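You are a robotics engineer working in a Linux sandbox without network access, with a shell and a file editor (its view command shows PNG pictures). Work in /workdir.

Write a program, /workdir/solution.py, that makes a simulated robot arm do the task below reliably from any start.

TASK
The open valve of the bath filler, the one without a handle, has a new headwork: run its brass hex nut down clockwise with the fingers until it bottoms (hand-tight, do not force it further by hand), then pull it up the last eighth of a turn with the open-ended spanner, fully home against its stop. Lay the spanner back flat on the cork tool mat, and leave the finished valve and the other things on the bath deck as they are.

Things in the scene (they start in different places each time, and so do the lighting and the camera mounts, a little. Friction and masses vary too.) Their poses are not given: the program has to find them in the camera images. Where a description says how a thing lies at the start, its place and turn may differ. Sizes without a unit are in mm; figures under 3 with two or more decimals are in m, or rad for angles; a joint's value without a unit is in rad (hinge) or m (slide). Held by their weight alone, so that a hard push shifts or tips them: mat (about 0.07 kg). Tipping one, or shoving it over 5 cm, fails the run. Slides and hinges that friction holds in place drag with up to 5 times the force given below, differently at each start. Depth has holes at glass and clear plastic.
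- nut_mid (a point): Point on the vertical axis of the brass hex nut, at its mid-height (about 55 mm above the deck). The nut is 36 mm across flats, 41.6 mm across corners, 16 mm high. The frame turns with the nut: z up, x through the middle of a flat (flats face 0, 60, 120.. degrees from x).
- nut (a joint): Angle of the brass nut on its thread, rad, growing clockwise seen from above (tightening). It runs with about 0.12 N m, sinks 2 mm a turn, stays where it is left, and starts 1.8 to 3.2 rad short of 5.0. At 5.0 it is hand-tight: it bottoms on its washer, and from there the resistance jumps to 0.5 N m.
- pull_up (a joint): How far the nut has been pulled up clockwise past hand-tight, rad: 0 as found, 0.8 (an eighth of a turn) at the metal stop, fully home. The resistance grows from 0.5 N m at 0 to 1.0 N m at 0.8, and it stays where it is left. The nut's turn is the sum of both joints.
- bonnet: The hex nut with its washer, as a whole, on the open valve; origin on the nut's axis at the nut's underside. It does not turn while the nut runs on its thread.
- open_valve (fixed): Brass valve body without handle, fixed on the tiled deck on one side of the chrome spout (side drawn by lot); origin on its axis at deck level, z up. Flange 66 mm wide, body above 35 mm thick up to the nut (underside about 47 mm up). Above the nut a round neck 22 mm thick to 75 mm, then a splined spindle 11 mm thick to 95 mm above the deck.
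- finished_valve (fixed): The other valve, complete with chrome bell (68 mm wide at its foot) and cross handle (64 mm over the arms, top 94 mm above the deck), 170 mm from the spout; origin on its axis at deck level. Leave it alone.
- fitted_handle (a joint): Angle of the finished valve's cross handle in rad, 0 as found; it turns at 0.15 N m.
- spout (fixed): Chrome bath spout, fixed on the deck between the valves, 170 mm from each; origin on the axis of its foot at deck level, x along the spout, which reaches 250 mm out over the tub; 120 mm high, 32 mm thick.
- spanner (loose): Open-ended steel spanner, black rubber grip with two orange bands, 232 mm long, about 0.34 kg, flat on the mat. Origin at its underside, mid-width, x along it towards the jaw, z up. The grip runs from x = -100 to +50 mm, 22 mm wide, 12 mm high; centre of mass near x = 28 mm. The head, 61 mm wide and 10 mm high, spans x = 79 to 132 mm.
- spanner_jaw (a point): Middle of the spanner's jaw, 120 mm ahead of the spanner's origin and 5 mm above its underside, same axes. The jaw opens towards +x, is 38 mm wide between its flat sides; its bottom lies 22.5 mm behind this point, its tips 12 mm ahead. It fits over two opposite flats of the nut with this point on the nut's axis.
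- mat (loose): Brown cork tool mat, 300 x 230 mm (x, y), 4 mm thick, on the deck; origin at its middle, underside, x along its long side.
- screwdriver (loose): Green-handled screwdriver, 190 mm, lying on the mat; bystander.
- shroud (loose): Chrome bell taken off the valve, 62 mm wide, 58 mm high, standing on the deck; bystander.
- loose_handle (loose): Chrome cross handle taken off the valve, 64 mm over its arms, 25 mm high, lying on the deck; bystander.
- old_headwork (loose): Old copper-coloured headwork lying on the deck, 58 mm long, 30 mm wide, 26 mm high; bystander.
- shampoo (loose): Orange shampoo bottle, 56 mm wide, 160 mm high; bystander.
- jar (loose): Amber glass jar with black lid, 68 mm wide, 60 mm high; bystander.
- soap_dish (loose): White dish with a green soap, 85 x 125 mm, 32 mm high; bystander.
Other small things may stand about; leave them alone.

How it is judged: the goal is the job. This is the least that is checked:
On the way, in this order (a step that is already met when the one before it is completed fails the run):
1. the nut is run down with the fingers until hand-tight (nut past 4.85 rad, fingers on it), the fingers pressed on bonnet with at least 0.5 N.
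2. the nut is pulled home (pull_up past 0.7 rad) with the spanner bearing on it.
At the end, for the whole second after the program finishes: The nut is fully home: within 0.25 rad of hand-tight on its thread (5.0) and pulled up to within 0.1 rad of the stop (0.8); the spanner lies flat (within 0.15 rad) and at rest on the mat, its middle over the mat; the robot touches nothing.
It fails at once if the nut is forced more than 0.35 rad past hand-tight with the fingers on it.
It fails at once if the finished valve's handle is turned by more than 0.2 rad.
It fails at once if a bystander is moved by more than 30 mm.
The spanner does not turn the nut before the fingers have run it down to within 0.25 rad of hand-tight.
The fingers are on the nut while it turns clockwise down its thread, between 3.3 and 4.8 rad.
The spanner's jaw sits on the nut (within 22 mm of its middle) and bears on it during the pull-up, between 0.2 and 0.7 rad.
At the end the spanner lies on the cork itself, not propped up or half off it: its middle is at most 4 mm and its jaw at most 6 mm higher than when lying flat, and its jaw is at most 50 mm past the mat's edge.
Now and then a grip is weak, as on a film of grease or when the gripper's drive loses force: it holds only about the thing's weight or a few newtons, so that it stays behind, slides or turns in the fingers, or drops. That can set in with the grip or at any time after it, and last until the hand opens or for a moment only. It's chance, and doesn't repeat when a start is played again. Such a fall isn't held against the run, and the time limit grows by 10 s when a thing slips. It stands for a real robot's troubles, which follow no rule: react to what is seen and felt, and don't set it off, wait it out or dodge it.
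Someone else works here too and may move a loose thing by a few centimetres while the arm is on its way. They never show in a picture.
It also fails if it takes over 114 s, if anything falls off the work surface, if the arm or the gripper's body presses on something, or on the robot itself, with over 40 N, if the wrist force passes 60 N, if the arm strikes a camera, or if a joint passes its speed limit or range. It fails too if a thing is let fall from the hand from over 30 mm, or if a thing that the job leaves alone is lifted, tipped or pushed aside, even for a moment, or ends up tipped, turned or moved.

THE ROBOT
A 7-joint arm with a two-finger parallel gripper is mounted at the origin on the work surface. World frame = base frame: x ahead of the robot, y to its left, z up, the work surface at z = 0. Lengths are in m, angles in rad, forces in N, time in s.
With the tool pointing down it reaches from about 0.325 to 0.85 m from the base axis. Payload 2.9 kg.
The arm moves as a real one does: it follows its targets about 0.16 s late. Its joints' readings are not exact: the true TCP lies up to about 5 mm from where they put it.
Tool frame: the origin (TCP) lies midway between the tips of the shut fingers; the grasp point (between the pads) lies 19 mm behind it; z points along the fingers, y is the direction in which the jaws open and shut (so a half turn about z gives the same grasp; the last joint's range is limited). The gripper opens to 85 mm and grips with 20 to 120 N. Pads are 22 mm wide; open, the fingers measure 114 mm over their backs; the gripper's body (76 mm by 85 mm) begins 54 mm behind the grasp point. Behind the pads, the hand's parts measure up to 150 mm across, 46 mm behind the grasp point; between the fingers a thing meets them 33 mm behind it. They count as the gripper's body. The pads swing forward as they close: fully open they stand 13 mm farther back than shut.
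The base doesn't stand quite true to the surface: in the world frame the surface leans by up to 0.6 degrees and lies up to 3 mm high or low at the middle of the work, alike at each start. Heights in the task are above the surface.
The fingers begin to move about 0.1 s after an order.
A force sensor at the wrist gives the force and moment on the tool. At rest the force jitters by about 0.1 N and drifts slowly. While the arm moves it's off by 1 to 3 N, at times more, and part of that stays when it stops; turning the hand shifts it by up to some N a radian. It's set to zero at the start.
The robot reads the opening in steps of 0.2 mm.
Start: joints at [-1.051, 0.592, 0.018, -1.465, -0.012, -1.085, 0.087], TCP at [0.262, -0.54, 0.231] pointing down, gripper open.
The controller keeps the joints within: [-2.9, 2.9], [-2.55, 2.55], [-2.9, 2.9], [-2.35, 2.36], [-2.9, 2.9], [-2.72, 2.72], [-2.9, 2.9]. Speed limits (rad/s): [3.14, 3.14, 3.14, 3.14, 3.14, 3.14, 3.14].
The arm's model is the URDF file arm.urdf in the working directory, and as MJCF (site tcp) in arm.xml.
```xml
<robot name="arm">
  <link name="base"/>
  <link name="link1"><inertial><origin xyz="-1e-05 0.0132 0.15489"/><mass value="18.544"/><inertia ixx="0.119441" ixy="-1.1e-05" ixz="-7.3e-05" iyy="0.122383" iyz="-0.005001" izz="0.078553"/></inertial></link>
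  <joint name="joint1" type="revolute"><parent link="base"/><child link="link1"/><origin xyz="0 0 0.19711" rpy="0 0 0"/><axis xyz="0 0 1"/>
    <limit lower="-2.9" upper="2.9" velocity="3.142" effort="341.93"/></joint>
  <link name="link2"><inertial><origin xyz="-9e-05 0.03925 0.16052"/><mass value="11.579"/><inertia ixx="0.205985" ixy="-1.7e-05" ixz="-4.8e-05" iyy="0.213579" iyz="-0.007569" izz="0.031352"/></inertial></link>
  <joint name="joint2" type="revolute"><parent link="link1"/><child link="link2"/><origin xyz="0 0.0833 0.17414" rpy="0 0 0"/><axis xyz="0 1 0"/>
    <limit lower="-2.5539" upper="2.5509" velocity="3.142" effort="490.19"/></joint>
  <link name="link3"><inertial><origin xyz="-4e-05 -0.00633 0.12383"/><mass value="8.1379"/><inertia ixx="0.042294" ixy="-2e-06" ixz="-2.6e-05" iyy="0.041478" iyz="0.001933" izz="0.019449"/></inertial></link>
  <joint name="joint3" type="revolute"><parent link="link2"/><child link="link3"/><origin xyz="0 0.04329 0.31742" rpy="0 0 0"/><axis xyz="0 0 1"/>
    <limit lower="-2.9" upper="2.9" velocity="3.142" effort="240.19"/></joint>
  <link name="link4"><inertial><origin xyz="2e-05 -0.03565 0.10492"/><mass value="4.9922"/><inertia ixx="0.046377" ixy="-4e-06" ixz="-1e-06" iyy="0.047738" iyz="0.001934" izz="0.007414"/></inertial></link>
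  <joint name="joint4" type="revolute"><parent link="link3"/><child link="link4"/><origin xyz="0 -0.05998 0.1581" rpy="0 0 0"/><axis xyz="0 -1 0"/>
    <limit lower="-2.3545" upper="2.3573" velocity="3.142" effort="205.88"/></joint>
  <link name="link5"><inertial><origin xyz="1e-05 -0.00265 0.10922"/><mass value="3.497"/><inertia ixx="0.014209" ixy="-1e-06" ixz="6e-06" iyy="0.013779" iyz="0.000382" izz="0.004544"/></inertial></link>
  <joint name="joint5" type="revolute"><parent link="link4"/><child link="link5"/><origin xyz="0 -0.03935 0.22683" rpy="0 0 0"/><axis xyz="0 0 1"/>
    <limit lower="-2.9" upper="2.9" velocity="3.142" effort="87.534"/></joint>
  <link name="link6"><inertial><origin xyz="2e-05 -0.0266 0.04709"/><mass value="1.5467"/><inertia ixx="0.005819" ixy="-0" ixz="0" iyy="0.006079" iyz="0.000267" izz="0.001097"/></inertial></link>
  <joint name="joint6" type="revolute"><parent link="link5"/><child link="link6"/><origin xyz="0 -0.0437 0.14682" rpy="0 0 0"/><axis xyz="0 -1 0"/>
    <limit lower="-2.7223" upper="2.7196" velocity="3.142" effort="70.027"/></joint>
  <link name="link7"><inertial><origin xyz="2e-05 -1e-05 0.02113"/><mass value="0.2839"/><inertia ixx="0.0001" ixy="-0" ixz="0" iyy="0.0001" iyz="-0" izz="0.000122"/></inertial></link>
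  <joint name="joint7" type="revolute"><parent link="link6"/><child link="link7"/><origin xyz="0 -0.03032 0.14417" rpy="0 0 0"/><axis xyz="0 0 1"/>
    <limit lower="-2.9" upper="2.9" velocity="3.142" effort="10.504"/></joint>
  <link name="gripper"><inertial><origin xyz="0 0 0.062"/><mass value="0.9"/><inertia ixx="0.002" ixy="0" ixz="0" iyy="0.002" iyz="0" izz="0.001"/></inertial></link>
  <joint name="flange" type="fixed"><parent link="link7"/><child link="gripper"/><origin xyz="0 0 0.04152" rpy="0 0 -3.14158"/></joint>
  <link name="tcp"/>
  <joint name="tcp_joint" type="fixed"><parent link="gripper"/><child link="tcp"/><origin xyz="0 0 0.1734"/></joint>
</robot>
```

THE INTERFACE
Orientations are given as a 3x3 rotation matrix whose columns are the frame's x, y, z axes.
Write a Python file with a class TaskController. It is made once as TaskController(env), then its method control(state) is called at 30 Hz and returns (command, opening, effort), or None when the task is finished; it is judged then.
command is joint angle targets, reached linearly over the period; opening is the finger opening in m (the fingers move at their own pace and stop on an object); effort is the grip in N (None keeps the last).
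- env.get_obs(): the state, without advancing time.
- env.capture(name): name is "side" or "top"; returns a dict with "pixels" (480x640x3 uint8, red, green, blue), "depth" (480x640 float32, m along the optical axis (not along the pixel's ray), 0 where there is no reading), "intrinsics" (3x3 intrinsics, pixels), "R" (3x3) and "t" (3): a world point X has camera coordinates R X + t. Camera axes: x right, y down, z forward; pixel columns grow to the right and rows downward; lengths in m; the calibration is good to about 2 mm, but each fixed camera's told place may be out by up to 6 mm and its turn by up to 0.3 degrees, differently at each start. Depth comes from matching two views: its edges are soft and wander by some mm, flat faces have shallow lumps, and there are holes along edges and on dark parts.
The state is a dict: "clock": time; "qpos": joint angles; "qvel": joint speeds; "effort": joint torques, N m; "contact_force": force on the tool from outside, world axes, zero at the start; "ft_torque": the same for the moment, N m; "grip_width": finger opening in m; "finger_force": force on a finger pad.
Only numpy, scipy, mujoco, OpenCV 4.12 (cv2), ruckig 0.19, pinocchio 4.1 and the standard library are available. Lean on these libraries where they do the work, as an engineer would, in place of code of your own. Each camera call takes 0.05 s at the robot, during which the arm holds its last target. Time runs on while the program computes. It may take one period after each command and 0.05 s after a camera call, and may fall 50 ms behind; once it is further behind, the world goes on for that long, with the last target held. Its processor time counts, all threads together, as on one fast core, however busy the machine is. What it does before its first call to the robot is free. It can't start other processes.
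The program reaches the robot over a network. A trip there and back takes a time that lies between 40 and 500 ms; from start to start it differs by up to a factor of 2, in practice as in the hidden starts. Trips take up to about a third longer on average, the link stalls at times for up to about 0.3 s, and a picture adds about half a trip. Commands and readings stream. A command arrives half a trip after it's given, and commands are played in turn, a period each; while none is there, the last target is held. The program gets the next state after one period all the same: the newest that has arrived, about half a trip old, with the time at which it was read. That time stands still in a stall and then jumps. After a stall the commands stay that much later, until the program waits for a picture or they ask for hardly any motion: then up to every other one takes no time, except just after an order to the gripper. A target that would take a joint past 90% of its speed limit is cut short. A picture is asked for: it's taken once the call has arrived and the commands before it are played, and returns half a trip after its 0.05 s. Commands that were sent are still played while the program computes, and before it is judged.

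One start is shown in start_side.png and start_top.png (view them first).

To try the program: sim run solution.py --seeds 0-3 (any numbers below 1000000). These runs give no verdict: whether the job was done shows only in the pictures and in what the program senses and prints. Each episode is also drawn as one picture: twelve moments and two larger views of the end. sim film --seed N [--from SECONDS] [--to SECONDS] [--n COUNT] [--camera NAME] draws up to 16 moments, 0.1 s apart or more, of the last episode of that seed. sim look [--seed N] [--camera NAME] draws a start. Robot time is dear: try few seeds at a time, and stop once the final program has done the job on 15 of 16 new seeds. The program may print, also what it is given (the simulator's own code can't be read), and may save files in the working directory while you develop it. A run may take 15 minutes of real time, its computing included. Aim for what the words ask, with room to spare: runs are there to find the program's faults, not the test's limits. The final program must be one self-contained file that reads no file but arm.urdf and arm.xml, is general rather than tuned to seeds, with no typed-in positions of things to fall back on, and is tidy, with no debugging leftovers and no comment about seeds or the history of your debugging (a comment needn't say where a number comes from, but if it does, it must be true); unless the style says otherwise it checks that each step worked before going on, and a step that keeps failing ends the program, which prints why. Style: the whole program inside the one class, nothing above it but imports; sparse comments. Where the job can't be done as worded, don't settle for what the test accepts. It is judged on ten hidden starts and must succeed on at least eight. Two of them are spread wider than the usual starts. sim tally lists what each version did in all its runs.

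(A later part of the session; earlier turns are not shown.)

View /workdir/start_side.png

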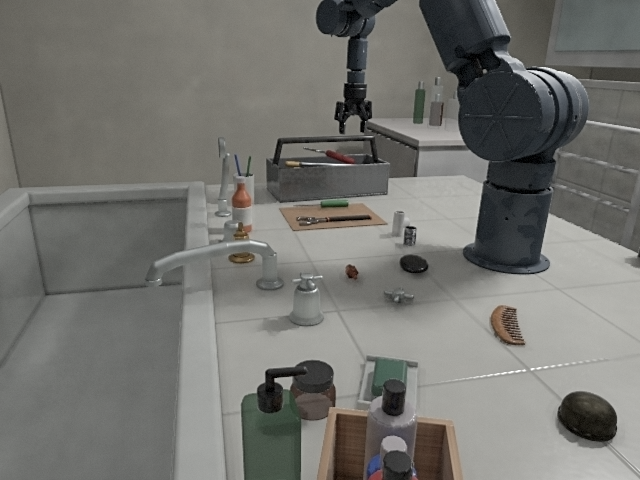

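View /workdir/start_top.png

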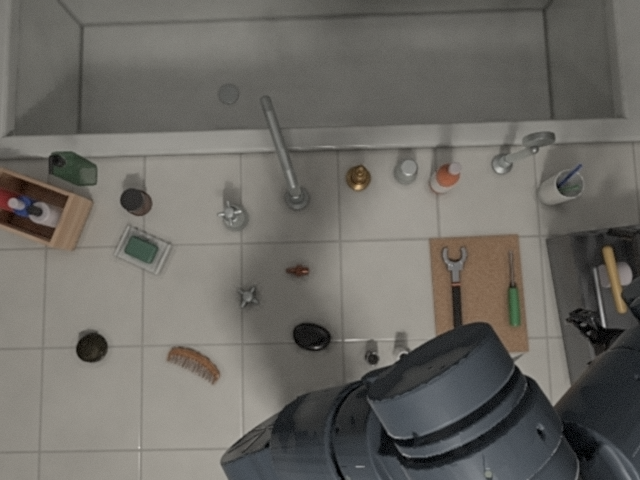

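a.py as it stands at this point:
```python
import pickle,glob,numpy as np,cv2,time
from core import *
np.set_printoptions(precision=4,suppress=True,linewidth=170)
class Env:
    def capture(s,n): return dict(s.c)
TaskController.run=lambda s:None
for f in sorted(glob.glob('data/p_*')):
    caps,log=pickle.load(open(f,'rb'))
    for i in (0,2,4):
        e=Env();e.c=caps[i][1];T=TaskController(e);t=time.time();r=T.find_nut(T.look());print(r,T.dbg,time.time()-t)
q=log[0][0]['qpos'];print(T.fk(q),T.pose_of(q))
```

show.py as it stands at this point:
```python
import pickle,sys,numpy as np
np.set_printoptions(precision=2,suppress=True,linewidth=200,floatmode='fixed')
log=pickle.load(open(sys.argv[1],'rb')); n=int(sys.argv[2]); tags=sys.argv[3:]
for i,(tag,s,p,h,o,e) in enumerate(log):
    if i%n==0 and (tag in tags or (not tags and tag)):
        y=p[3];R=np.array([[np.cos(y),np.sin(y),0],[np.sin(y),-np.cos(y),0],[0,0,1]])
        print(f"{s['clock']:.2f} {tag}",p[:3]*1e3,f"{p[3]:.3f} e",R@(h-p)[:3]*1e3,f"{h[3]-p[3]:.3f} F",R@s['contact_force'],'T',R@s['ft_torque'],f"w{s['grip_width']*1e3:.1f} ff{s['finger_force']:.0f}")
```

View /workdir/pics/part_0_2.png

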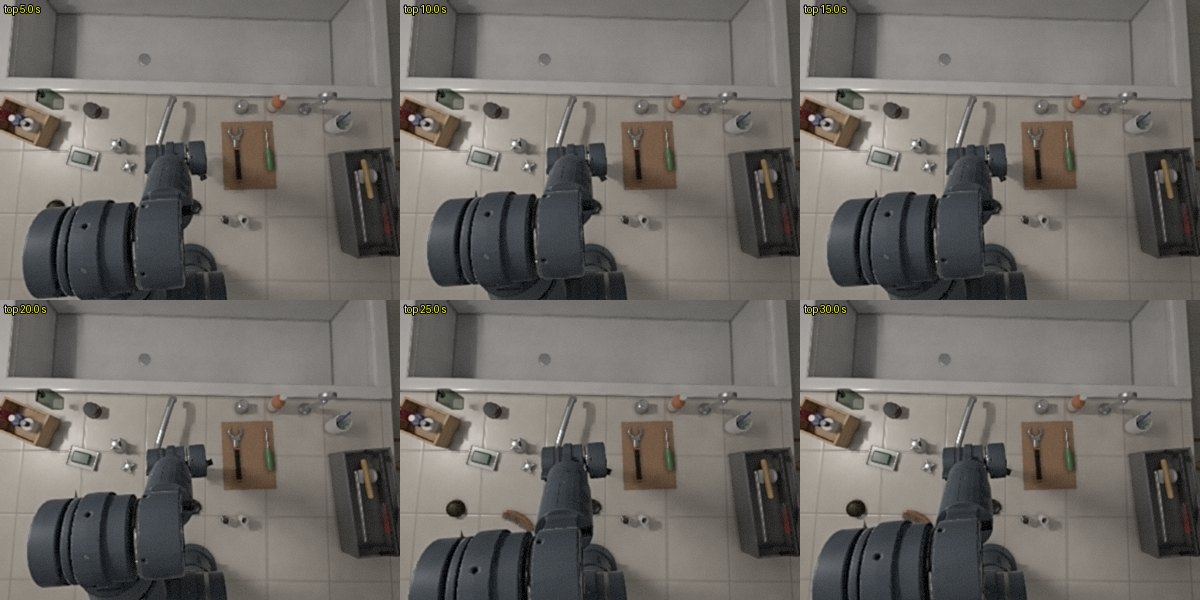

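```bash
cd /workdir; cat > solution.py <<'E'
from collections import deque

import cv2
import mujoco
import numpy as np
from ruckig import InputParameter, Ruckig, Trajectory
from scipy import ndimage, optimize
from scipy.spatial import cKDTree
from scipy.spatial.transform import Rotation


class TaskController:
    """Runs the valve's nut down by hand, pulls it home with the spanner and lays the spanner back.

    Hand poses are (x, y, z, yaw) with the tool pointing down. Each step is a generator that
    yields once per control period.
    """

    DT = 1 / 30
    SIXTH = np.pi / 3
    FLATS, NUT_MID, SPINDLE_TOP, PITCH, PULL_UP = 0.036, 0.054, 0.095, 0.002, 0.8
    MAT_SIZE, MAT_TOP = np.array([0.3, 0.23]), 0.004
    GRIP_WIDTH, GRIP_TOP, TAIL, BALANCE, JAW = 0.022, 0.012, -0.1, 0.028, 0.12
    JAW_PLAY, JAW_SLACK = 0.107, 0.0017
    STANDOFF, TIP_GAP = 0.045, 0.002

    class Failure(Exception):
        """Ends the program."""

    class Setback(Exception):
        """Spoils one try with the spanner."""

    def __init__(self, env):
        cv2.setNumThreads(1)
        self.env = env
        self.model = mujoco.MjModel.from_xml_path("arm.xml")
        self.data = mujoco.MjData(self.model)
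        self.opening, self.effort = 0.085, 30.0
        self.wrenches, self.clocks = deque(maxlen=6), deque(maxlen=4)
        self.plane, self.shift = None, np.zeros(3)
        self.holding = self.home = False
        self.steps = self.job()

    def control(self, state):
        self.width, self.pinch = state["grip_width"], state["finger_force"]
        self.joints = np.array(state["qpos"])
        self.here = self.pose_of(self.joints)
        self.wrenches.append(np.r_[state["contact_force"], state["ft_torque"]])
        self.clocks.append(state["clock"])
        try:
            next(self.steps)
        except StopIteration:
            return None
        except self.Failure as why:
            self.say(f"giving up: {why}")
            return None
        return self.q.copy(), self.opening, self.effort

    def say(self, text):
        print(f"[{self.clocks[-1]:5.1f} s] {text}")

    # The job

    def job(self):
        self.q, self.pose = self.joints.copy(), self.here.copy()
        self.lookout = np.r_[0, -np.hypot(*self.pose[:2]), self.pose[2] + 0.03, self.pose[3] - 0.45]
        yield from self.move(self.lookout)
        yield from self.settle(0.02)
        yield from self.survey()
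        yield from self.run_down()
        yield from self.gauge_height()
        for _ in range(6):
            try:
                yield from self.spanner_work()
            except self.Setback as why:
                self.say(f"setback: {why}")
                if self.holding and self.width > 0.012:
                    yield from self.lay_back()
                self.holding = False
            if (yield from self.inspect()):
                self.say("done: the nut is home and the spanner lies on the mat")
                return
        raise self.Failure("the work with the spanner keeps going wrong")

    def survey(self):
        for _ in range(3):
            shot = self.look()
            self.map_things(shot)
            nut, self.mat = self.find_nut(shot), self.find_mat(shot)
            self.spanner = self.mat and self.find_spanner(shot, self.mat[0], 0.16)
            if nut and self.spanner is not None:
                self.nut, self.flat = nut
                return
            yield
        raise self.Failure("cannot find the nut, the mat and the spanner")

    def spanner_work(self):
        yield from self.pick_up()
        if not self.home and not self.propped:
            yield from self.bring_to_nut()
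            try:
                yield from self.slide_on()
                yield from self.pull()
            except self.Setback:
                yield from self.slide_off()
                raise
            yield from self.slide_off()
        yield from self.lay_back()

    def inspect(self):
        """Looks the work over from the side of the deck; true if nothing is left to do."""
        yield from self.travel(self.lookout, 0.02)
        for _ in range(3):
            shot = self.look()
            self.map_things(shot)
            self.mat = self.find_mat(shot) or self.mat
            self.spanner = self.find_spanner(shot, self.mat[0], 0.16)
            if self.spanner is None:
                self.spanner = self.find_spanner(shot, (self.mat[0] + self.nut) / 2, 0.45)
            if self.spanner is not None:
                break
            yield
        else:
            raise self.Failure("cannot find the spanner")
        if not self.home:
            seen = [nut[1] for nut in map(self.find_nut, (shot, self.look())) if nut]
            if seen:
                flat = np.angle(np.exp(6j * np.array(seen)).sum()) / 6
                middle = self.tight - self.PULL_UP / 2
                flat = middle + self.wrap(flat - middle, self.SIXTH)
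                if abs(flat - self.flat) > 0.06:
                    self.flat = flat
        return self.home and not self.propped and self.mat_margin(self.spanner) > 0

    # By hand

    def run_down(self):
        start = np.arctan2(self.nut[1], self.nut[0]) + 1.0
        yaw = start + self.wrap(self.flat + np.pi / 2 - start, self.SIXTH)
        self.opening = 0.07
        yield from self.travel([*self.nut, 0.115, yaw], 0.02)
        yield from self.move([*self.nut, self.deck(self.nut) / 2 + self.NUT_MID - 0.005, yaw], 0.08)
        yield from self.settle()
        seen = self.nut.copy()
        yield from self.clamp_nut()
        first = self.here.copy()
        yield from self.release(0.07)
        yield from self.move([*first[:2], self.pose[2], yaw + self.SIXTH])
        yield from self.settle()
        yield from self.clamp_nut()
        self.nut = self.centre_of([first, self.here])
        if np.linalg.norm(self.nut - self.here[:2]) > 0.001:
            yield from self.regrip_nut(self.pose[3])

        origin, drag, track = self.here[3], [], []
        for _ in range(5):
            if (yield from self.turn_nut(origin, drag, track)):
                break
            self.say("the fingers slipped on the nut")
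            yield from self.regrip_nut(track[-1][3] if track else origin)
        else:
            raise self.Failure("the fingers keep slipping on the nut")
        self.tight = self.here[3] - np.pi / 2
        yield from self.settle(angle=0.015)
        self.flat = self.here[3] - np.pi / 2
        self.nut = self.centre_of(track)
        self.say(f"hand-tight after {origin - self.tight - np.pi / 2:.2f} rad")
        yield from self.release(0.06)
        self.correct_camera(np.r_[self.nut - seen, 0])

    def clamp_nut(self):
        """Closes slowly, giving way to the finger that touches first."""
        self.effort = 25.0
        self.tare()
        across, pause, held = self.unit(self.pose[3] + np.pi / 2), 0, 0
        for _ in range(200):
            push = self.load()[:2] @ across
            if abs(push) > 3 and self.width > self.FLATS + 0.003 and pause < -10:
                off = np.sign(push) * (self.width - self.FLATS) / 2 + (self.here - self.pose)[:2] @ across
                yield from self.move(self.pose + np.r_[across * off, 0, 0])
                pause = 4
            pause -= 1
            if pause < 0 and not self.stalled():
                self.opening = self.opening - 0.025 * self.DT if self.opening > self.FLATS else 0.0
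            held = held + 1 if self.opening == 0 and self.width < self.FLATS + 0.002 else 0
            if held > 8:
                break
            yield
        if not self.FLATS - 0.003 < self.width < self.FLATS + 0.007:
            raise self.Failure(f"the fingers closed to {self.width * 1e3:.0f} mm, not on the nut")

    def regrip_nut(self, yaw):
        yield from self.release(0.047)
        yield from self.move([*self.nut, self.pose[2], yaw])
        yield from self.settle()
        yield from self.clamp_nut()

    def turn_nut(self, origin, drag, track):
        """Turns until the torque jumps (true) or the fingers ride up the nut's corners (false)."""
        speed = 0.0
        while self.q[6] < 2.8:
            turned, torque = origin - self.here[3], self.load(2)[5]
            if self.width > self.FLATS + 0.002:
                return False
            if turned > 1.0 and torque > np.median(drag[-90:]) + 0.18:
                return True
            if self.width < self.FLATS + 0.0003:
                track.append(self.here)
                drag.append(torque)
            if not self.stalled():
                speed += np.clip((0.9 if origin - self.pose[3] < 1.45 else 0.2) - speed, -0.12, 0.12)
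                step = speed * self.DT
                self.aim([*self.nut, self.pose[2] - self.PITCH * step / (2 * np.pi), self.pose[3] - step])
            yield
        raise self.Failure("the nut does not bottom")

    def centre_of(self, poses):
        """The point that lies midway between the pads in all these poses."""
        poses = np.array(poses)
        across = self.unit(poses[:, 3] + np.pi / 2)
        return np.linalg.lstsq(across, (across * poses[:, :2]).sum(1), rcond=None)[0]

    def gauge_height(self):
        """Touches the spindle's top with the shut fingers to learn the deck's true height."""
        top = self.deck(self.nut) / 2 + self.SPINDLE_TOP
        yield from self.move([*self.nut, top + 0.012, self.pose[3]])
        yield from self.settle(0.006)
        self.opening = 0.0
        yield from self.until(lambda: self.width < 0.002, 1.5)
        self.tare()
        yield from self.move([*self.nut, top + 0.005, self.pose[3]], 0.015)
        if not (yield from self.creep([0, 0, -1], 0.003, 0.016, lambda: self.load()[2] > 2.5)):
            raise self.Failure("no spindle under the fingers")
        self.correct_camera(np.r_[0, 0, self.here[2] - self.SPINDLE_TOP - self.deck(self.nut)])

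    # With the spanner

    def pick_up(self):
        self.opening, self.effort = 0.05, 30.0
        pose = self.grasp_pose()
        yield from self.travel(pose + [0, 0, 0.045, 0], 0.003)
        for _ in range(4):
            shot = self.look()
            seen = self.find_spanner(shot, self.spanner[:2], 0.08, self.spanner[2])
            if seen is None:
                raise self.Setback("lost sight of the spanner")
            moved = np.abs((seen - self.spanner) * [1, 1, 0.1]).max() > 0.006
            self.spanner = seen
            pose = self.grasp_pose(pose[3])
            if not moved:
                break
            self.say("the spanner has been moved")
            yield from self.move(pose + [0, 0, 0.045, 0])
            yield from self.settle(0.003)
        yield from self.move(pose + [0, 0, 0.022, 0])
        self.tare()
        if (yield from self.creep([0, 0, -1], 0.015, 0.022, lambda: self.load()[2] > 5)):
            raise self.Setback("the fingers landed on something")
        yield from self.settle()
        self.tare()
        self.opening = 0.0
        yield from self.until(lambda: self.width < self.GRIP_WIDTH + 0.002, 1.5)
        self.effort = 100.0
        yield from self.wait(0.4)
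        if abs(self.width - self.GRIP_WIDTH) > 0.004:
            yield from self.release(0.05)
            raise self.Setback("missed the spanner's grip")
        self.holding = True
        self.hang = self.here[2] - pose[2] + self.TIP_GAP
        self.lever = self.JAW - self.BALANCE
        yield from self.move(self.pose + [0, 0, 0.02, 0], 0.06)
        yield from self.settle(0.002)
        self.check_hold()

    def grasp_pose(self, near=None):
        """Grasp over the centre of mass, the way round that keeps the last joint in range at the nut."""
        xy = self.spanner[:2] + self.BALANCE * self.unit(self.spanner[2])
        z = self.deck(xy) + self.support + self.TIP_GAP
        if near is not None:
            return np.r_[xy, z, near + self.wrap(self.spanner[2] - self.flip - near)]
        options = []
        for heading, merit in self.approaches():
            for flip in (0, np.pi):
                yaw = self.reachable_yaw(xy, self.spanner[2] - flip)
                hand = self.nut - 0.1 * self.unit(heading - 0.5)
                there = self.reachable_yaw(hand, heading - flip - 0.5)
                excess = max(abs(self.bearing(xy) - yaw), abs(self.bearing(hand) - there) + 0.65) - 2.65
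                options.append((merit - 0.002 * abs(yaw - there) - max(excess, 0), yaw, flip, heading, there + 0.5))
        _, yaw, self.flip, self.heading, self.entry_yaw = max(options)
        return np.r_[xy, z, yaw]

    def approaches(self):
        """The six headings on which the jaw fits the nut, each with a merit for the room around its sweep."""
        xy, height = self.things
        others = (np.linalg.norm(xy - self.nut, axis=1) > 0.042)
        low, middle, tall, tub = (cKDTree(xy[others & pick]) for pick in
                                  (height > 0.02, height > 0.036, height > 0.085, height < -0.03))
        for heading in self.flat + np.pi / 2 + self.SIXTH * np.arange(6):
            back = -self.unit(heading - np.linspace(0, self.flat - self.tight + self.PULL_UP + 0.2, 12))
            shaft = self.nut + (back[:, None] * np.linspace(0.05, 0.27, 14)[:, None]).reshape(-1, 2)
            hand = self.nut + (back[:, None] * np.array([[0.09], [0.14]])).reshape(-1, 2)
            room = min(middle.query(shaft)[0].min() - 0.014, middle.query(hand)[0].min() - 0.04,
                       tall.query(hand)[0].min() - 0.075, np.linalg.norm(shaft, axis=1).min() - 0.15)
            radius = np.linalg.norm(hand, axis=1)
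            reach = min(radius.min() - 0.335, 0.82 - radius.max(), 0)
            yield heading, (min(room, 0.03) + 5 * reach + 0.2 * min(tub.query(hand)[0].min(), 0.06)
                            + 0.1 * min(low.query(shaft)[0].min(), 0.04))

    def jaw_pose(self, depth, side=0.0, turn=0.0):
        """Hand pose that puts the jaw this far past the nut's axis, turned clockwise about that axis."""
        heading = self.heading - turn
        xy = self.nut + (depth - self.lever) * self.unit(heading) + side * self.unit(heading + np.pi / 2)
        return np.r_[xy, self.deck(self.nut) + self.NUT_MID - 0.005 + self.hang, self.entry_yaw - turn]

    def jaw_place(self, pose):
        """The inverse of jaw_pose."""
        turn = self.entry_yaw - pose[3]
        off = pose[:2] - self.nut
        heading = self.heading - turn
        return off @ self.unit(heading) + self.lever, off @ self.unit(heading + np.pi / 2), turn

    def nut_torque(self):
        load, arm = self.load(3), self.here[:2] - self.nut
        return load[5] + arm[0] * load[1] - arm[1] * load[0]

    def bring_to_nut(self):
        self.side = 0.0
        entry = self.jaw_pose(-self.STANDOFF)
        yield from self.travel(entry, 0.001)
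        self.check_hold()

    def slide_on(self):
        ahead, left = self.unit(self.heading), self.unit(self.heading + np.pi / 2)
        blocked = lambda: self.load(2)[:2] @ ahead < -5 or self.slipping()
        for _ in range(5):
            self.tare()
            hit = yield from self.creep([*ahead, 0], 0.012, -0.005 - self.jaw_place(self.pose)[0], blocked)
            if not hit:
                hit = yield from self.creep([*ahead, 0], 0.005, 0.022, blocked)
            self.check_hold()
            if not hit:
                raise self.Setback("the jaw did not meet the nut")
            depth, side, _ = self.jaw_place(self.here)
            if depth > -0.011:
                self.lever += self.JAW_SLACK - depth
                self.say(f"jaw on the nut, {self.lever * 1e3:.0f} mm from the hand")
                yield from self.move(self.jaw_pose(0, self.side))
                return
            yield from self.wait(0.3)
            # The tip that is caught shows in the moment about the nut's axis.
            load = self.load(3)
            caught = np.sign(self.nut_torque() + 0.01 * load[:2] @ left)
            self.side = side + 0.0013 * caught
            self.say(f"a tip of the jaw caught on the nut; moving {'left' if caught > 0 else 'right'}")
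            yield from self.move(self.jaw_pose(depth - 0.014, self.side), 0.05)
            yield from self.settle()
        raise self.Setback("the jaw does not go onto the nut")

    def pull(self):
        stop = self.flat - self.tight + self.PULL_UP + self.JAW_PLAY
        turn, speed, drag, flat = 0.0, 0.0, [1.0], self.flat
        while turn < stop + 0.3:
            turned, torque = self.jaw_place(self.here)[2], self.nut_torque()
            self.flat = flat - max(turned - self.JAW_PLAY, 0)
            self.check_hold()
            if np.linalg.norm(self.load(2)[:3]) > 40:
                raise self.Setback("the spanner jams")
            if turned < stop - 0.12:
                drag.append(torque)
            elif torque > max(np.median(drag[-15:]), 1.0) + 0.8:
                self.home = True
                self.say(f"at the stop: {torque:.1f} N m, {turned - stop:+.2f} rad from where it was expected")
                return
            if not self.stalled():
                speed += np.clip((0.3 if turn < stop - 0.08 else 0.06) - speed, -0.04, 0.04)
                turn += speed * self.DT
                self.aim(self.jaw_pose(0, self.side, turn))
            yield
        raise self.Setback("felt no stop")

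    def slide_off(self):
        depth, _, turn = self.jaw_place(self.pose)
        if depth > -0.01 and turn > 0.01:
            turn = max(self.jaw_place(self.here)[2] - self.JAW_PLAY - 0.01, 0)
            yield from self.move(self.jaw_pose(0, self.side, turn), 0.04, 0.4)
            yield from self.settle(0.002, 0.015)
        yield from self.move(self.jaw_pose(-self.STANDOFF, self.side, turn), 0.04)
        yield from self.settle(0.004)

    def lay_back(self):
        shot = self.look()
        self.mat = self.find_mat(shot) or self.mat
        x, y, heading = self.resting_place(shot)
        xy = np.array([x, y]) + (self.JAW - self.lever) * self.unit(heading)
        z = self.deck(xy) + self.MAT_TOP + self.hang
        yield from self.travel([*xy, z + 0.02, self.reachable_yaw(xy, heading - self.flip)], 0.004)
        if self.width > 0.012:
            self.effort = 30.0
            self.tare()
            landed = lambda: self.load()[2] > 6
            if not (yield from self.creep([0, 0, -1], 0.012, 0.014, landed)):
                yield from self.creep([0, 0, -1], 0.003, 0.011, landed)
            yield from self.move(np.r_[self.pose[:2], self.here[2], self.pose[3]])
        yield from self.release(0.045)
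        self.holding = False

    def resting_place(self, shot):
        """The spanner's pose on the mat that keeps farthest from its edges and from what lies on it."""
        centre, angle = self.mat
        height = ndimage.median_filter(np.nan_to_num(shot["height"]), 3)
        near = np.linalg.norm(shot["xy"] - centre, axis=2) < 0.25
        xy = np.r_[shot["xy"][near & (height > 0.012) & (height < 0.2)], self.on_mat, [[0, 0]]]
        things, options = cKDTree(xy), []
        for heading in (angle, angle + np.pi):
            for aside in np.arange(-0.07, 0.071, 0.01):
                place = np.r_[centre + aside * self.unit(angle + np.pi / 2) - 0.016 * self.unit(heading), heading]
                room = things.query(self.outline(place))[0].min()
                yaw = self.reachable_yaw(centre, heading - self.flip)
                excess = max(abs(self.bearing(centre) - yaw) - 2.65, 0)
                merit = min(room - 0.01, 0.085 - abs(aside), 0.06) - 0.001 * abs(yaw - self.pose[3]) - excess
                options.append((merit, *place))
        return max(options)[1:]

    def slipping(self):
        return abs(self.width - self.GRIP_WIDTH) > 0.004

    def check_hold(self):
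        if self.slipping():
            raise self.Setback(f"the grip on the spanner gave way ({self.width * 1e3:.0f} mm)")

    # Motion and touch

    def travel(self, goal, tolerance):
        """Up, across at a height that clears everything on the way, and down."""
        goal = np.array(goal, float)
        path = np.array([self.between(self.pose, goal, s, s) for s in np.linspace(0, 1, 40)])
        xy, height = self.things
        near = lambda points, radius: height[cKDTree(points).query(xy, distance_upper_bound=radius)[0] < radius]
        clear = max(near(path[:, :2], 0.06).max(initial=0), near(path[:, :2], 0.1).max(initial=0) - 0.04)
        if self.holding:
            along = self.unit(path[:, 3] + self.flip)[:, None] * np.linspace(-0.13, 0.1, 10)[:, None]
            clear = max(clear, near((path[:, None, :2] + along).reshape(-1, 2), 0.045).max(initial=0))
        z = max(clear + 0.035, 0.07)
        if self.pose[2] < z:
            yield from self.move([*self.pose[:2], z, self.pose[3]])
        yield from self.move([*goal[:2], max(z, goal[2]), goal[3]], 0.45 if self.holding else 0.6)
        if goal[2] < z:
            yield from self.move(goal, 0.2)
        yield from self.settle(tolerance, max(0.01, 5 * tolerance))

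    def move(self, goal, speed=0.4, turn=1.8):
        start, goal = self.pose.copy(), np.array(goal, float)
        spans = np.maximum([np.linalg.norm((goal - start)[:3]), abs(goal[3] - start[3])], 1e-6)
        task, profile = InputParameter(1), Trajectory(1)
        task.current_position, task.target_position = [0.0], [1.0]
        task.max_velocity, task.max_acceleration, task.max_jerk = (
            [min(*(np.array(limits) / spans), 1e3)] for limits in ((speed, turn), (1.2, 4.0), (8.0, 25.0)))
        Ruckig(1).calculate(task, profile)
        for t in np.arange(self.DT, profile.duration + self.DT, self.DT):
            s = profile.at_time(min(t, profile.duration))[0][0]
            self.aim(self.between(start, goal, s, s))
            yield

    def between(self, start, goal, s, _):
        """Interpolates round the base rather than across it."""
        pose = start + (goal - start) * s
        radius = np.interp(s, [0, 1], [np.hypot(*start[:2]), np.hypot(*goal[:2])])
        pose[:2] = radius * self.unit(np.interp(s, [0, 1], [self.bearing(start), self.bearing(goal)]))
        return pose

    def creep(self, direction, speed, distance, stop):
        """Moves straight on until stop() holds (true) or the distance is covered (false)."""
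        while distance > 1e-6:
            if stop():
                return True
            if not self.stalled():
                step = min(speed * self.DT, distance)
                distance -= step
                self.aim(self.pose + step * np.r_[direction, 0])
            yield
        return False

    def settle(self, distance=0.001, angle=0.01):
        def arrived():
            error = self.here - self.pose
            return np.linalg.norm(error[:3]) < distance and abs(error[3]) < max(angle, 3 * distance)
        yield from self.until(arrived, 1.0)

    def release(self, opening):
        self.opening = opening
        yield from self.until(lambda: self.width > min(opening - 0.003, self.FLATS + 0.014), 1.5)

    def until(self, condition, timeout):
        for _ in range(round(timeout / self.DT)):
            if condition():
                return
            yield

    def wait(self, seconds):
        yield from self.until(lambda: False, seconds)

    def stalled(self):
        return self.clocks[0] == self.clocks[-1]

    def tare(self):
        self.zero = np.mean(self.wrenches, axis=0)

    def load(self, samples=1):
        return np.mean(list(self.wrenches)[-samples:], axis=0) - self.zero

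    # Kinematics

    def aim(self, pose):
        self.pose = np.array(pose, float)
        c, s = self.unit(pose[3])
        attitude = np.array([[c, s, 0], [s, -c, 0], [0, 0, -1]])
        jacobian, free = np.zeros((6, 7)), [0, 1, 3, 4, 5, 6]
        for _ in range(10):
            position, rotation = self.tool(self.q)
            error = np.r_[self.pose[:3] - position, Rotation.from_matrix(attitude @ rotation.T).as_rotvec()]
            if np.abs(error).max() < 1e-5:
                break
            mujoco.mj_comPos(self.model, self.data)
            mujoco.mj_jacSite(self.model, self.data, jacobian[:3], jacobian[3:], 0)
            self.q[free] += np.linalg.solve(jacobian[:, free], error)
        if np.abs(error).max() > 1e-3 or (np.abs(self.q) > self.model.jnt_range[:, 1] - 0.01).any():
            raise self.Failure(f"the pose {self.pose.round(3)} is out of reach")

    def tool(self, q):
        self.data.qpos[:] = q
        mujoco.mj_kinematics(self.model, self.data)
        return self.data.site_xpos[0].copy(), self.data.site_xmat[0].reshape(3, 3).copy()

    def pose_of(self, q):
        position, rotation = self.tool(q)
        near = q[0] - q[6]
        return np.r_[position, near + self.wrap(np.arctan2(rotation[1, 0], rotation[0, 0]) - near)]

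    def reachable_yaw(self, xy, yaw):
        return self.bearing(xy) + self.wrap(yaw - self.bearing(xy))

    @staticmethod
    def bearing(xy):
        return np.arctan2(xy[1], xy[0])

    @staticmethod
    def unit(angle):
        return np.stack([np.cos(angle), np.sin(angle)], axis=-1)

    @staticmethod
    def wrap(angle, period=2 * np.pi):
        return (angle + period / 2) % period - period / 2

    # Vision

    def look(self):
        """Takes a picture from above and adds each pixel's place and its height over the deck."""
        shot = dict(self.env.capture("top"))
        shot["t"] = shot["t"] - shot["R"] @ self.shift
        K, depth = shot["intrinsics"], shot["depth"]
        v, u = np.indices(depth.shape)
        rays = np.dstack([(u - K[0, 2]) / K[0, 0], (v - K[1, 2]) / K[1, 1], np.ones(depth.shape)]) @ shot["R"]
        eye = -shot["t"] @ shot["R"]
        points = eye + rays * np.where(depth > 0, depth, (0.04 - eye[2]) / rays[..., 2])[..., None]
        if self.plane is None:
            deck = points[::3, ::3][abs(points[::3, ::3, 2]) < 0.025]
            A, keep = np.c_[deck[:, :2], np.ones(len(deck))], np.ones(len(deck), bool)
            for tolerance in (0.012, 0.007, 0.005, 0.004, 0.004):
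                self.plane = np.linalg.lstsq(A[keep], deck[keep, 2], rcond=None)[0]
                keep = abs(A @ self.plane - deck[:, 2]) < tolerance
        height = np.where(depth > 0, points[..., 2] - self.deck(points[..., :2]), np.nan)
        shot.update(xy=points[..., :2], height=height.astype(np.float32),
                    hsv=cv2.cvtColor(cv2.blur(shot["pixels"], (2, 2)), cv2.COLOR_RGB2HSV))
        return shot

    def deck(self, xy):
        return xy @ self.plane[:2] + self.plane[2]

    def correct_camera(self, shift):
        """Moves all that was and will be seen into the frame in which the arm reads its own place."""
        self.shift += shift
        self.plane[2] += shift[2] - self.plane[:2] @ shift[:2]
        self.spanner[:2] += shift[:2]
        self.mat = self.mat[0] + shift[:2], self.mat[1]
        self.things = self.things[0] + shift[:2], self.things[1]
        self.on_mat = self.on_mat + shift[:2]

    def map_things(self, shot):
        """Keeps the points that stand above or below the deck; wide holes in the depth may be glass."""
        glass = ndimage.binary_opening(np.isnan(shot["height"]), np.ones((5, 5)))
        height = np.where(glass, 0.07, cv2.medianBlur(np.nan_to_num(shot["height"]), 3))[::2, ::2]
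        xy = shot["xy"][::2, ::2]
        keep = (abs(height) > 0.012) & (height < 0.3) & ~(np.isnan(shot["height"]) & ~glass)[::2, ::2]
        self.things = xy[keep], height[keep]

    def sample(self, shot, image, xy, z):
        """Reads an image where it shows these places at height z."""
        uv = (np.dstack([xy, self.deck(xy) + z]) @ shot["R"].T + shot["t"]) @ shot["intrinsics"].T
        return cv2.remap(image, (uv[..., :2] / uv[..., 2:]).astype(np.float32), None, cv2.INTER_LINEAR)

    @staticmethod
    def grid(centre, half, step):
        line = np.arange(-round(half / step), round(half / step) + 1) * step
        return np.dstack(np.meshgrid(line, line, indexing="ij")) + centre

    def find_nut(self, shot):
        """The nut's axis and the direction that one of its flats faces, or None."""
        hue, saturation, _ = cv2.split(shot["hsv"])
        brass = ((hue > 11) & (hue < 32) & (saturation > 70)).astype(np.float32)
        height = np.nan_to_num(shot["height"], nan=0.035)
        labels, _ = ndimage.label(ndimage.binary_opening((height > 0.04) & (height < 0.11) & (brass > 0)))
        best, centre = 0.4, None
        for label, box in enumerate(ndimage.find_objects(labels), 1):
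            blob = labels[box] == label
            if 50 < blob.sum() < 500:
                middle = shot["xy"][box][blob].mean(0)
                xy = self.grid(middle, 0.045, 0.002)
                radius, h = np.linalg.norm(xy - middle, axis=2), self.sample(shot, height, xy, 0.06)
                score = (self.sample(shot, brass, xy, 0.03)[radius < 0.024].mean() * (h[radius < 0.014] > 0.05).mean()
                         * (h[(radius > 0.028) & (radius < 0.04)] < 0.035).mean())
                if score > best:
                    best, centre = score, middle
        if centre is None:
            return None
        for _ in range(3):
            xy = self.grid(centre, 0.03, 0.001)
            offset = (xy - centre) @ [1, 1j]
            solid = np.clip((self.sample(shot, height, xy, 0.058) - 0.028) / 0.024, 0, 1) * (abs(offset) < 0.028)
            centre = (xy * solid[..., None]).sum((0, 1)) / solid.sum()
        corners = (solid * (abs(offset) > 0.013) * np.exp(6j * np.angle(offset))).sum()
        return centre, np.angle(corners) / 6 + np.pi / 6

    def find_mat(self, shot):
        """The mat's middle and the direction of its long side, or None unless it is seen whole."""
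        hue, saturation, _ = cv2.split(shot["hsv"])
        cork = (hue > 4) & (hue < 22) & (saturation > 65) & (abs(shot["height"] - self.MAT_TOP) < 0.01)
        labels, count = ndimage.label(ndimage.binary_opening(ndimage.binary_closing(cork), np.ones((3, 3))))
        if not count:
            return None
        xy = shot["xy"][cork & (labels == np.bincount(labels.ravel())[1:].argmax() + 1)]
        centre, size, degrees = cv2.minAreaRect(xy.astype(np.float32))
        if np.abs(np.sort(size)[::-1] - self.MAT_SIZE).max() > 0.025:
            return None
        return np.array(centre), np.radians(degrees) + (np.pi / 2 if size[0] < size[1] else 0)

    def outline(self, spanner):
        """Points round the spanner in the pose (x, y, heading)."""
        side = [(x, 0.011) for x in np.linspace(self.TAIL, 0.07, 9)] + [(0.095, 0.03), (0.132, 0.03)]
        along, across = np.r_[side, np.multiply(side, [1, -1])].T[..., None]
        return spanner[:2] + along * self.unit(spanner[2]) + across * self.unit(spanner[2] + np.pi / 2)

    def mat_margin(self, spanner):
        centre, angle = self.mat
        local = (self.outline(spanner) - centre) @ self.unit(angle + np.array([0, np.pi / 2])).T
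        return (self.MAT_SIZE / 2 - abs(local)).min()

    @staticmethod
    def spanner_template(x, y):
        """Weights for darkness and for height over the spanner's own frame, each summing to nothing."""
        y = abs(y)
        grip = np.maximum(abs(x + 0.025) - 0.07, y - 0.011)
        head = np.maximum.reduce([np.hypot(x - 0.113, y) - 0.032, x - 0.132, np.minimum(x - 0.098, 0.019 - y)])
        body = np.minimum(np.maximum(abs(x + 0.005) - 0.095, y - 0.011), head)
        return [(d < 0) / (d < 0).sum() - (abs(d - 0.007) < 0.006) / (abs(d - 0.007) < 0.006).sum()
                for d in (grip, body)]

    def find_spanner(self, shot, centre, reach, heading=None):
        """The spanner's (x, y, heading) within reach of centre, or None; notes what it lies on."""
        grey = cv2.cvtColor(shot["pixels"], cv2.COLOR_RGB2GRAY).astype(np.float32) + 1
        height = np.nan_to_num(shot["height"], nan=0.012)
        hidden = cv2.dilate((height > 0.07).astype(np.uint8), np.ones((5, 5), np.uint8)) > 0
        dark = 1 - grey / cv2.morphologyEx(grey, cv2.MORPH_CLOSE, np.ones((19, 19), np.uint8))
        smooth = cv2.blur(np.clip(height, 0, 0.07), (3, 3))
        raised = np.clip(height - cv2.morphologyEx(smooth, cv2.MORPH_OPEN, np.ones((31, 31), np.uint8)), 0, 0.016) / 0.016
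        features = [np.where(hidden, 0.25, f).astype(np.float32) for f in (dark, raised)]
        level = self.MAT_TOP + self.GRIP_TOP

        step = 0.004
        xy, patch = self.grid(centre, reach + 0.148, step), self.grid(0, 0.148, step)
        views = [self.sample(shot, cv2.blur(f, (3, 3)), xy, level) for f in features]
        best = (-1,)
        for angle in np.arange(0, 2 * np.pi, 0.1) if heading is None else heading + np.arange(-0.7, 0.71, 0.1):
            weights = self.spanner_template(patch @ self.unit(angle), patch @ self.unit(angle + np.pi / 2))
            match = sum(cv2.matchTemplate(v, w.astype(np.float32), cv2.TM_CCORR) for v, w in zip(views, weights))
            i, j = np.unravel_index(match.argmax(), match.shape)
            best = max(best, (match[i, j], *xy[i + len(patch) // 2, j + len(patch) // 2], angle))

        local = np.dstack(np.meshgrid(np.arange(-0.1155, 0.148, 0.002), np.arange(-0.047, 0.048, 0.002)))
        weights = self.spanner_template(local[..., 0], local[..., 1])
        on_grip = (abs(local[..., 0] + 0.025) < 0.07) & (abs(local[..., 1]) < 0.006)
        place = lambda pose: pose[:2] + local @ self.unit(pose[2] + np.array([0, np.pi / 2]))
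        misfit = lambda pose: -sum((self.sample(shot, f, place(pose), level) * w).sum() for f, w in zip(features, weights))
        pose = np.array(best[1:])
        for _ in range(2):
            simplex = pose + np.r_[[[0, 0, 0]], np.diag([0.004, 0.004, 0.04])]
            fit = optimize.minimize(misfit, pose, method="Nelder-Mead",
                                    options=dict(initial_simplex=simplex, xatol=3e-4, fatol=1e-3))
            pose = fit.x
            tops = self.sample(shot, height, place(pose), level)[on_grip]
            if (tops < 0.07).any():
                level = np.median(tops[tops < 0.07])
        self.fit = (-fit.fun, level)
        if -fit.fun < (0.45 if heading is None else 0.25):
            return None
        if heading is None:
            flat = self.MAT_TOP if self.mat_margin(pose) > -0.08 else 0.0
            self.propped = level > flat + self.GRIP_TOP + 0.006
            self.support = level - self.GRIP_TOP if self.propped else flat
            xy, h = self.things
            others = cKDTree(self.outline(pose)).query(xy)[0] > 0.022
            self.on_mat = xy[others & (h > 0) & (np.linalg.norm(xy - self.mat[0], axis=1) < 0.25)]
        return pose
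E
sed -i 's/self.between(self.pose, goal, s, s)/self.between(self.pose, goal, s)/; s/self.between(start, goal, s, s)/self.between(start, goal, s)/; s/def between(self, start, goal, s, _)/def between(self, start, goal, s)/' solution.py
cat > a.py <<'E'
import pickle,glob,numpy as np,cv2,time
from solution import *
np.set_printoptions(precision=4,suppress=True,linewidth=170)
class Env:
    def capture(s,n): return dict(s.c)
for f in sorted(glob.glob('data/p_*')):
    caps,log=pickle.load(open(f,'rb'))
    for i in (0,2,4):
        e=Env();e.c=caps[i][1];T=TaskController(e);t=time.time();list(T.survey());print(T.nut,T.mat,T.spanner,np.array(T.fit),T.support,round(time.time()-t,2))
    T.tight=T.flat; t=time.time(); print([(round(float(T.wrap(h)),2),round(float(m),3)) for h,m in T.approaches()],T.grasp_pose(),T.flip,T.entry_yaw,time.time()-t)
    t=time.time();print(T.find_spanner(T.look(),T.nut,0.45),time.time()-t, T.things[1].max())
E
OMP_NUM_THREADS=1 python a.py
```

```text
[ 0.5678 -0.0269] (array([ 0.4529, -0.203 ]), np.float64(3.113598303159207)) [ 0.4309 -0.1875  6.1504] [1.0613 0.0145] 0.004 0.23
[ 0.5662 -0.0275] (array([ 0.4535, -0.2028]), np.float64(3.117592645320163)) [ 0.4311 -0.1873  6.1454] [1.0678 0.0153] 0.004 0.19
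[ 0.5669 -0.027 ] (array([ 0.4536, -0.203 ]), np.float64(3.1215467737486575)) [ 0.4303 -0.1874  6.1415] [1.031  0.0141] 0.004 0.18
[(2.34, -0.002), (-2.9, 0.042), (-1.85, -0.039), (-0.8, -0.042), (0.25, 0.042), (1.29, 0.042)] [ 0.458  -0.1913  0.0048 -0.1417] 0 0.24612220877606056 0.023151397705078125
[ 0.4304 -0.1874  6.1419] 0.2452077865600586 0.29998088
[ 0.4327 -0.0119] (array([ 0.493 , -0.2449]), np.float64(0.04468728133098718)) [ 0.4788 -0.192   0.0858] [0.9896 0.0155] 0.004 0.2
[ 0.4321 -0.0118] (array([ 0.4928, -0.2445]), np.float64(0.04487426020664596)) [ 0.4794 -0.1916  0.092 ] [0.9709 0.0152] 0.004 0.19
[ 0.4335 -0.0121] (array([ 0.4927, -0.245 ]), np.float64(0.0434539963973067)) [ 0.4803 -0.1916  0.0874] [0.9825 0.0154] 0.004 0.18
[(2.05, 0.046), (3.1, 0.046), (-2.14, -0.034), (-1.09, -0.046), (-0.04, -0.205), (1.0, -0.204)] [ 0.5082 -0.1891  0.0129  0.0874] 0 2.052140967130934 0.025008440017700195
[ 0.4805 -0.1916  0.087 ] 0.23838520050048828 0.2995522
[ 0.5977 -0.0625] (array([ 0.4033, -0.336 ]), np.float64(0.006968628605829042)) [ 0.3754 -0.3175  6.0108] [0.901  0.0157] 0.004 0.2
[ 0.597  -0.0617] (array([ 0.4016, -0.335 ]), np.float64(0.011499233102231419)) [ 0.3742 -0.3176  6.0043] [0.9201 0.0147] 0.004 0.19
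[ 0.5974 -0.062 ] (array([ 0.4021, -0.3359]), np.float64(0.005756710858558598)) [ 0.3742 -0.3171  6.0039] [0.9451 0.0155] 0.004 0.18
[(2.24, -0.011), (-2.99, -0.011), (-1.95, -0.038), (-0.9, -0.043), (0.15, 0.042), (1.19, 0.046)] [ 0.4011 -0.3248  0.0079 -0.2793] 0 1.1939133253479033 0.02474808692932129
[ 0.3741 -0.3169  6.0051] 0.23993659019470215 0.29994503
[ 0.6561 -0.1443] (array([ 0.3971, -0.2725]), np.float64(0.03500043233998746)) [ 0.3896 -0.2548  0.2734] [0.9685 0.0146] 0.004 0.18
[ 0.655  -0.1432] (array([ 0.3968, -0.272 ]), np.float64(0.03282827493113477)) [ 0.3898 -0.2542  0.2737] [0.967  0.0155] 0.004 0.16
[ 0.6549 -0.1431] (array([ 0.3967, -0.2723]), np.float64(0.03202897706421792)) [ 0.39   -0.2543  0.2745] [0.977  0.0155] 0.004 0.17
[(2.2, -0.031), (-3.04, -0.005), (-1.99, -0.028), (-0.95, -0.042), (0.1, 0.026), (1.15, 0.011)] [ 0.417  -0.2467  0.0102  0.2745] 0 0.10211319165054417 0.020170211791992188
[ 0.3901 -0.2543  0.275 ] 0.22797179222106934 0.29812476
[0.5238 0.0055] (array([ 0.4407, -0.347 ]), np.float64(0.09941097651318219)) [ 0.468  -0.3354  2.961 ] [0.9775 0.015 ] 0.004 0.19
[0.5239 0.0069] (array([ 0.4394, -0.3473]), np.float64(0.09591206553876565)) [ 0.4676 -0.3353  2.9629] [0.9626 0.0156] 0.004 0.18
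[0.5248 0.0069] (array([ 0.4395, -0.3475]), np.float64(0.09981109982220979)) [ 0.4685 -0.3355  2.9598] [0.9667 0.0152] 0.004 0.18
[(1.62, 0.046), (2.67, -0.001), (-2.57, -0.014), (-1.52, -0.046), (-0.47, 0.003), (0.57, 0.042)] [ 0.4409 -0.3304  0.0056 -0.1818] 3.141592653589793 -1.5200516381069265 0.022343158721923828
[ 0.4685 -0.3355  2.9597] 0.2420506477355957 0.29916897
[0.6514 0.1735] (array([ 0.4289, -0.2431]), np.float64(3.135225434897577)) [ 0.4245 -0.2326  6.1245] [1.0214 0.0158] 0.004 0.19
[0.6511 0.1738] (array([ 0.429 , -0.2426]), np.float64(3.132982121153349)) [ 0.4247 -0.2329  6.1218] [1.0051 0.0153] 0.004 0.18
[0.652  0.1738] (array([ 0.4289, -0.2431]), np.float64(3.136331978330505)) [ 0.4242 -0.2326  6.1199] [1.0219 0.0159] 0.004 0.18
[(1.82, -0.044), (2.86, -0.037), (-2.37, 0.042), (-1.33, -0.001), (-0.28, 0.031), (0.77, 0.042)] [ 0.4518 -0.2372  0.0067 -0.1633] 0 0.76816624555941 0.023636341094970703
[ 0.4242 -0.2326  6.119 ] 0.24056005477905273 0.2999143
```

```bash
cd /workdir; python - <<'E'
s=open('solution.py').read()
s=s.replace("""        keep = (abs(height) > 0.012) & (height < 0.3) & ~(np.isnan(shot["height"]) & ~glass)[::2, ::2]
""","""        own = (height > 0.3) | (height > self.here[2] - 0.03) & (np.linalg.norm(xy - self.here[:2], axis=2) < 0.12)
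        keep = (abs(height) > 0.012) & ~own & (np.isfinite(shot["height"]) | glass)[::2, ::2]
""")
open('solution.py','w').write(s)
E
cat > tail.py <<'E'


_Base = TaskController
class TaskController(_Base):
    def __init__(self, env):
        super().__init__(env); self.log=[]; self.shots=[]
    def look(self):
        s=super().look(); self.shots.append((self.clocks[-1],{k:s[k] for k in ('pixels','depth','intrinsics','R','t')},self.plane.copy())); return s
    def find_spanner(self,*a):
        r=super().find_spanner(*a); self.say(f'spanner {None if r is None else r.round(4)} fit {np.round(self.fit,3)}'); return r
    def correct_camera(self,s):
        super().correct_camera(s); self.say(f'shift {(s*1e3).round(1)} deck {self.deck(self.nut)*1e3:.1f}')
    def inspect(self):
        r=yield from super().inspect()
        n=self.find_nut(self.look()); self.say(f'seen turn past tight {self.wrap(self.tight-.4-n[1],self.SIXTH)+.4:.2f} believed {self.tight-self.flat:.2f} margin {self.mat_margin(self.spanner):.3f}')
        return r
    def control(self, state):
        import pickle,time,traceback
        try: r=super().control(state)
        except Exception: traceback.print_exc(); print(traceback.format_exc()); r=None
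        g=self.steps; names=[]
        while g is not None and hasattr(g,'gi_code'): names.append(g.gi_code.co_name); g=g.gi_yieldfrom
        names=[n for n in names if n not in('job','spanner_work','until')]
        self.log.append(('/'.join(names),state,self.pose.copy(),self.here.copy(),self.opening,self.effort))
        if r is None:
            f=f'data/r_{int(time.time()*100)%10**7}.pkl'; print(f); pickle.dump((self.log,self.shots),open(f,'wb'))
        return r
E
cat > dev.sh <<'E'
cat solution.py tail.py > dev.py; sim run dev.py --seeds $1 | grep -v drawn
E
cat > show.py <<'E'
import pickle,sys,numpy as np
np.set_printoptions(precision=1,suppress=True,linewidth=200,floatmode='fixed')
log,_=pickle.load(open(sys.argv[1],'rb')); n=int(sys.argv[2])
if n==0:
    import itertools
    for k,g in itertools.groupby(log,lambda r:'/'.join(r[0].split('/')[:2])):
        g=list(g); F=np.array([r[1]['contact_force'] for r in g]); print(f"{g[0][1]['clock']:.1f} {k} {len(g)/30:.1f}s maxF {np.linalg.norm(F,axis=1).max():.0f}")
    sys.exit()
a,b=map(float,sys.argv[3:5])
for i,(tag,s,p,h,o,e) in enumerate(log):
    if i%n==0 and a<=s['clock']<=b:
        y=h[3];R=np.array([[np.cos(y),np.sin(y),0],[-np.sin(y),np.cos(y),0],[0,0,1]])
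        print(f"{s['clock']:.2f} {tag[-18:]}",h[:3]*1e3,f"{h[3]:.3f} e",R@(h-p)[:3]*1e3,f"{h[3]-p[3]:.3f} F",R@s['contact_force'],f"Tz {s['ft_torque'][2]:.2f} w{s['grip_width']*1e3:.1f} ff{s['finger_force']:.0f}")
E
sh dev.sh 0-1
```

```text
seed 0: ran (72.44 s, 1.2 s of it while the program computed)
  peaks (forces smoothed over 0.04 s; joint_speed as a share of its limit): {'wrist_N': 20.92, 'joint_speed': 0.67}
  printed:
    [  1.2 s] spanner [ 0.3738 -0.3172  6.0045] fit [0.946 0.016]
    [ 23.9 s] hand-tight after 3.19 rad
    [ 24.3 s] shift [-6.3 -0.8  0. ] deck 3.8
    [ 29.6 s] shift [ 0.   0.  -4.3] deck -0.5
    [ 32.4 s] spanner None fit [0.072 0.012]
    [ 32.4 s] setback: lost sight of the spanner
    [ 35.2 s] spanner [ 0.3679 -0.3184  5.999 ] fit [0.926 0.015]
    [ 35.2 s] seen turn past tight 0.09 believed 0.08 margin 0.024
    [ 38.5 s] spanner None fit [0.084 0.012]
    [ 38.5 s] setback: lost sight of the spanner
    [ 41.1 s] spanner [ 0.3676 -0.3181  6.0074] fit [0.916 0.015]
    [ 41.1 s] seen turn past tight 0.07 believed 0.08 margin 0.022
    [ 45.7 s] spanner None fit [0.059 0.012]
    [ 45.7 s] setback: lost sight of the spanner
    [ 48.9 s] spanner [ 0.3677 -0.3181  5.9996] fit [0.928 0.015]
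    [ 48.9 s] seen turn past tight -0.00 believed 0.08 margin 0.023
    [ 53.6 s] spanner None fit [0.094 0.015]
    [ 53.6 s] setback: lost sight of the spanner
    [ 57.1 s] spanner [ 0.3674 -0.3181  6.0044] fit [0.929 0.015]
    [ 57.1 s] seen turn past tight 0.05 believed 0.08 margin 0.022
    [ 61.0 s] spanner None fit [0.084 0.012]
    [ 61.0 s] setback: lost sight of the spanner
    [ 63.9 s] spanner [ 0.3677 -0.3179  6.0102] fit [0.939 0.015]
    [ 63.9 s] seen turn past tight 0.06 believed 0.08 margin 0.023
    [ 67.5 s] spanner None fit [0.085 0.012]
    [ 67.5 s] setback: lost sight of the spanner
    [ 70.2 s] spanner [ 0.3677 -0.3181  6.0055] fit [0.914 0.015]
    [ 70.2 s] seen turn past tight 0.08 believed 0.08 margin 0.023
    [ 70.2 s] giving up: the work with the spanner keeps going wrong
    data/r_2112757.pkl
seed 1: ran (68.98 s, 1.26 s of it while the program computed)
  peaks (forces smoothed over 0.04 s; joint_speed as a share of its limit): {'wrist_N': 24.51, 'joint_speed': 0.52}
  printed:
    [  1.2 s] spanner [ 0.4308 -0.1876  6.1433] fit [1.046 0.014]
    [ 21.4 s] hand-tight after 2.13 rad
    [ 21.8 s] shift [ 3.3 -8.5  0. ] deck 0.5
    [ 26.1 s] shift [ 0.  0. -1.] deck -0.5
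    [ 28.6 s] spanner None fit [0.238 0.012]
    [ 28.6 s] setback: lost sight of the spanner
    [ 31.6 s] spanner [ 0.4332 -0.196   6.1482] fit [1.069 0.015]
    [ 31.6 s] seen turn past tight 0.04 believed 0.06 margin 0.025
    [ 36.5 s] spanner None fit [0.235 0.014]
    [ 36.5 s] setback: lost sight of the spanner
    [ 40.2 s] spanner [ 0.4336 -0.1959  6.1427] fit [1.048 0.014]
    [ 40.2 s] seen turn past tight -0.00 believed 0.06 margin 0.026
    [ 43.6 s] spanner None fit [0.243 0.015]
    [ 43.6 s] setback: lost sight of the spanner
    [ 46.4 s] spanner [ 0.4328 -0.196   6.1436] fit [1.047 0.014]
    [ 46.4 s] seen turn past tight 0.04 believed 0.06 margin 0.026
    [ 50.2 s] spanner None fit [0.223 0.012]
    [ 50.2 s] setback: lost sight of the spanner
    [ 53.2 s] spanner [ 0.4336 -0.1959  6.1455] fit [1.05  0.015]
    [ 53.2 s] seen turn past tight 0.00 believed 0.06 margin 0.026
    [ 56.6 s] spanner None fit [0.2   0.026]
    [ 56.6 s] setback: lost sight of the spanner
    [ 59.5 s] spanner [ 0.4338 -0.1961  6.1481] fit [1.048 0.014]
    [ 59.5 s] seen turn past tight 0.05 believed 0.06 margin 0.026
    [ 63.6 s] spanner None fit [0.248 0.018]
    [ 63.6 s] setback: lost sight of the spanner
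    [ 66.7 s] spanner [ 0.4337 -0.1961  6.1438] fit [1.041 0.014]
    [ 66.7 s] seen turn past tight -0.01 believed 0.06 margin 0.026
    [ 66.7 s] giving up: the work with the spanner keeps going wrong
    data/r_2108746.pkl
2 run
```

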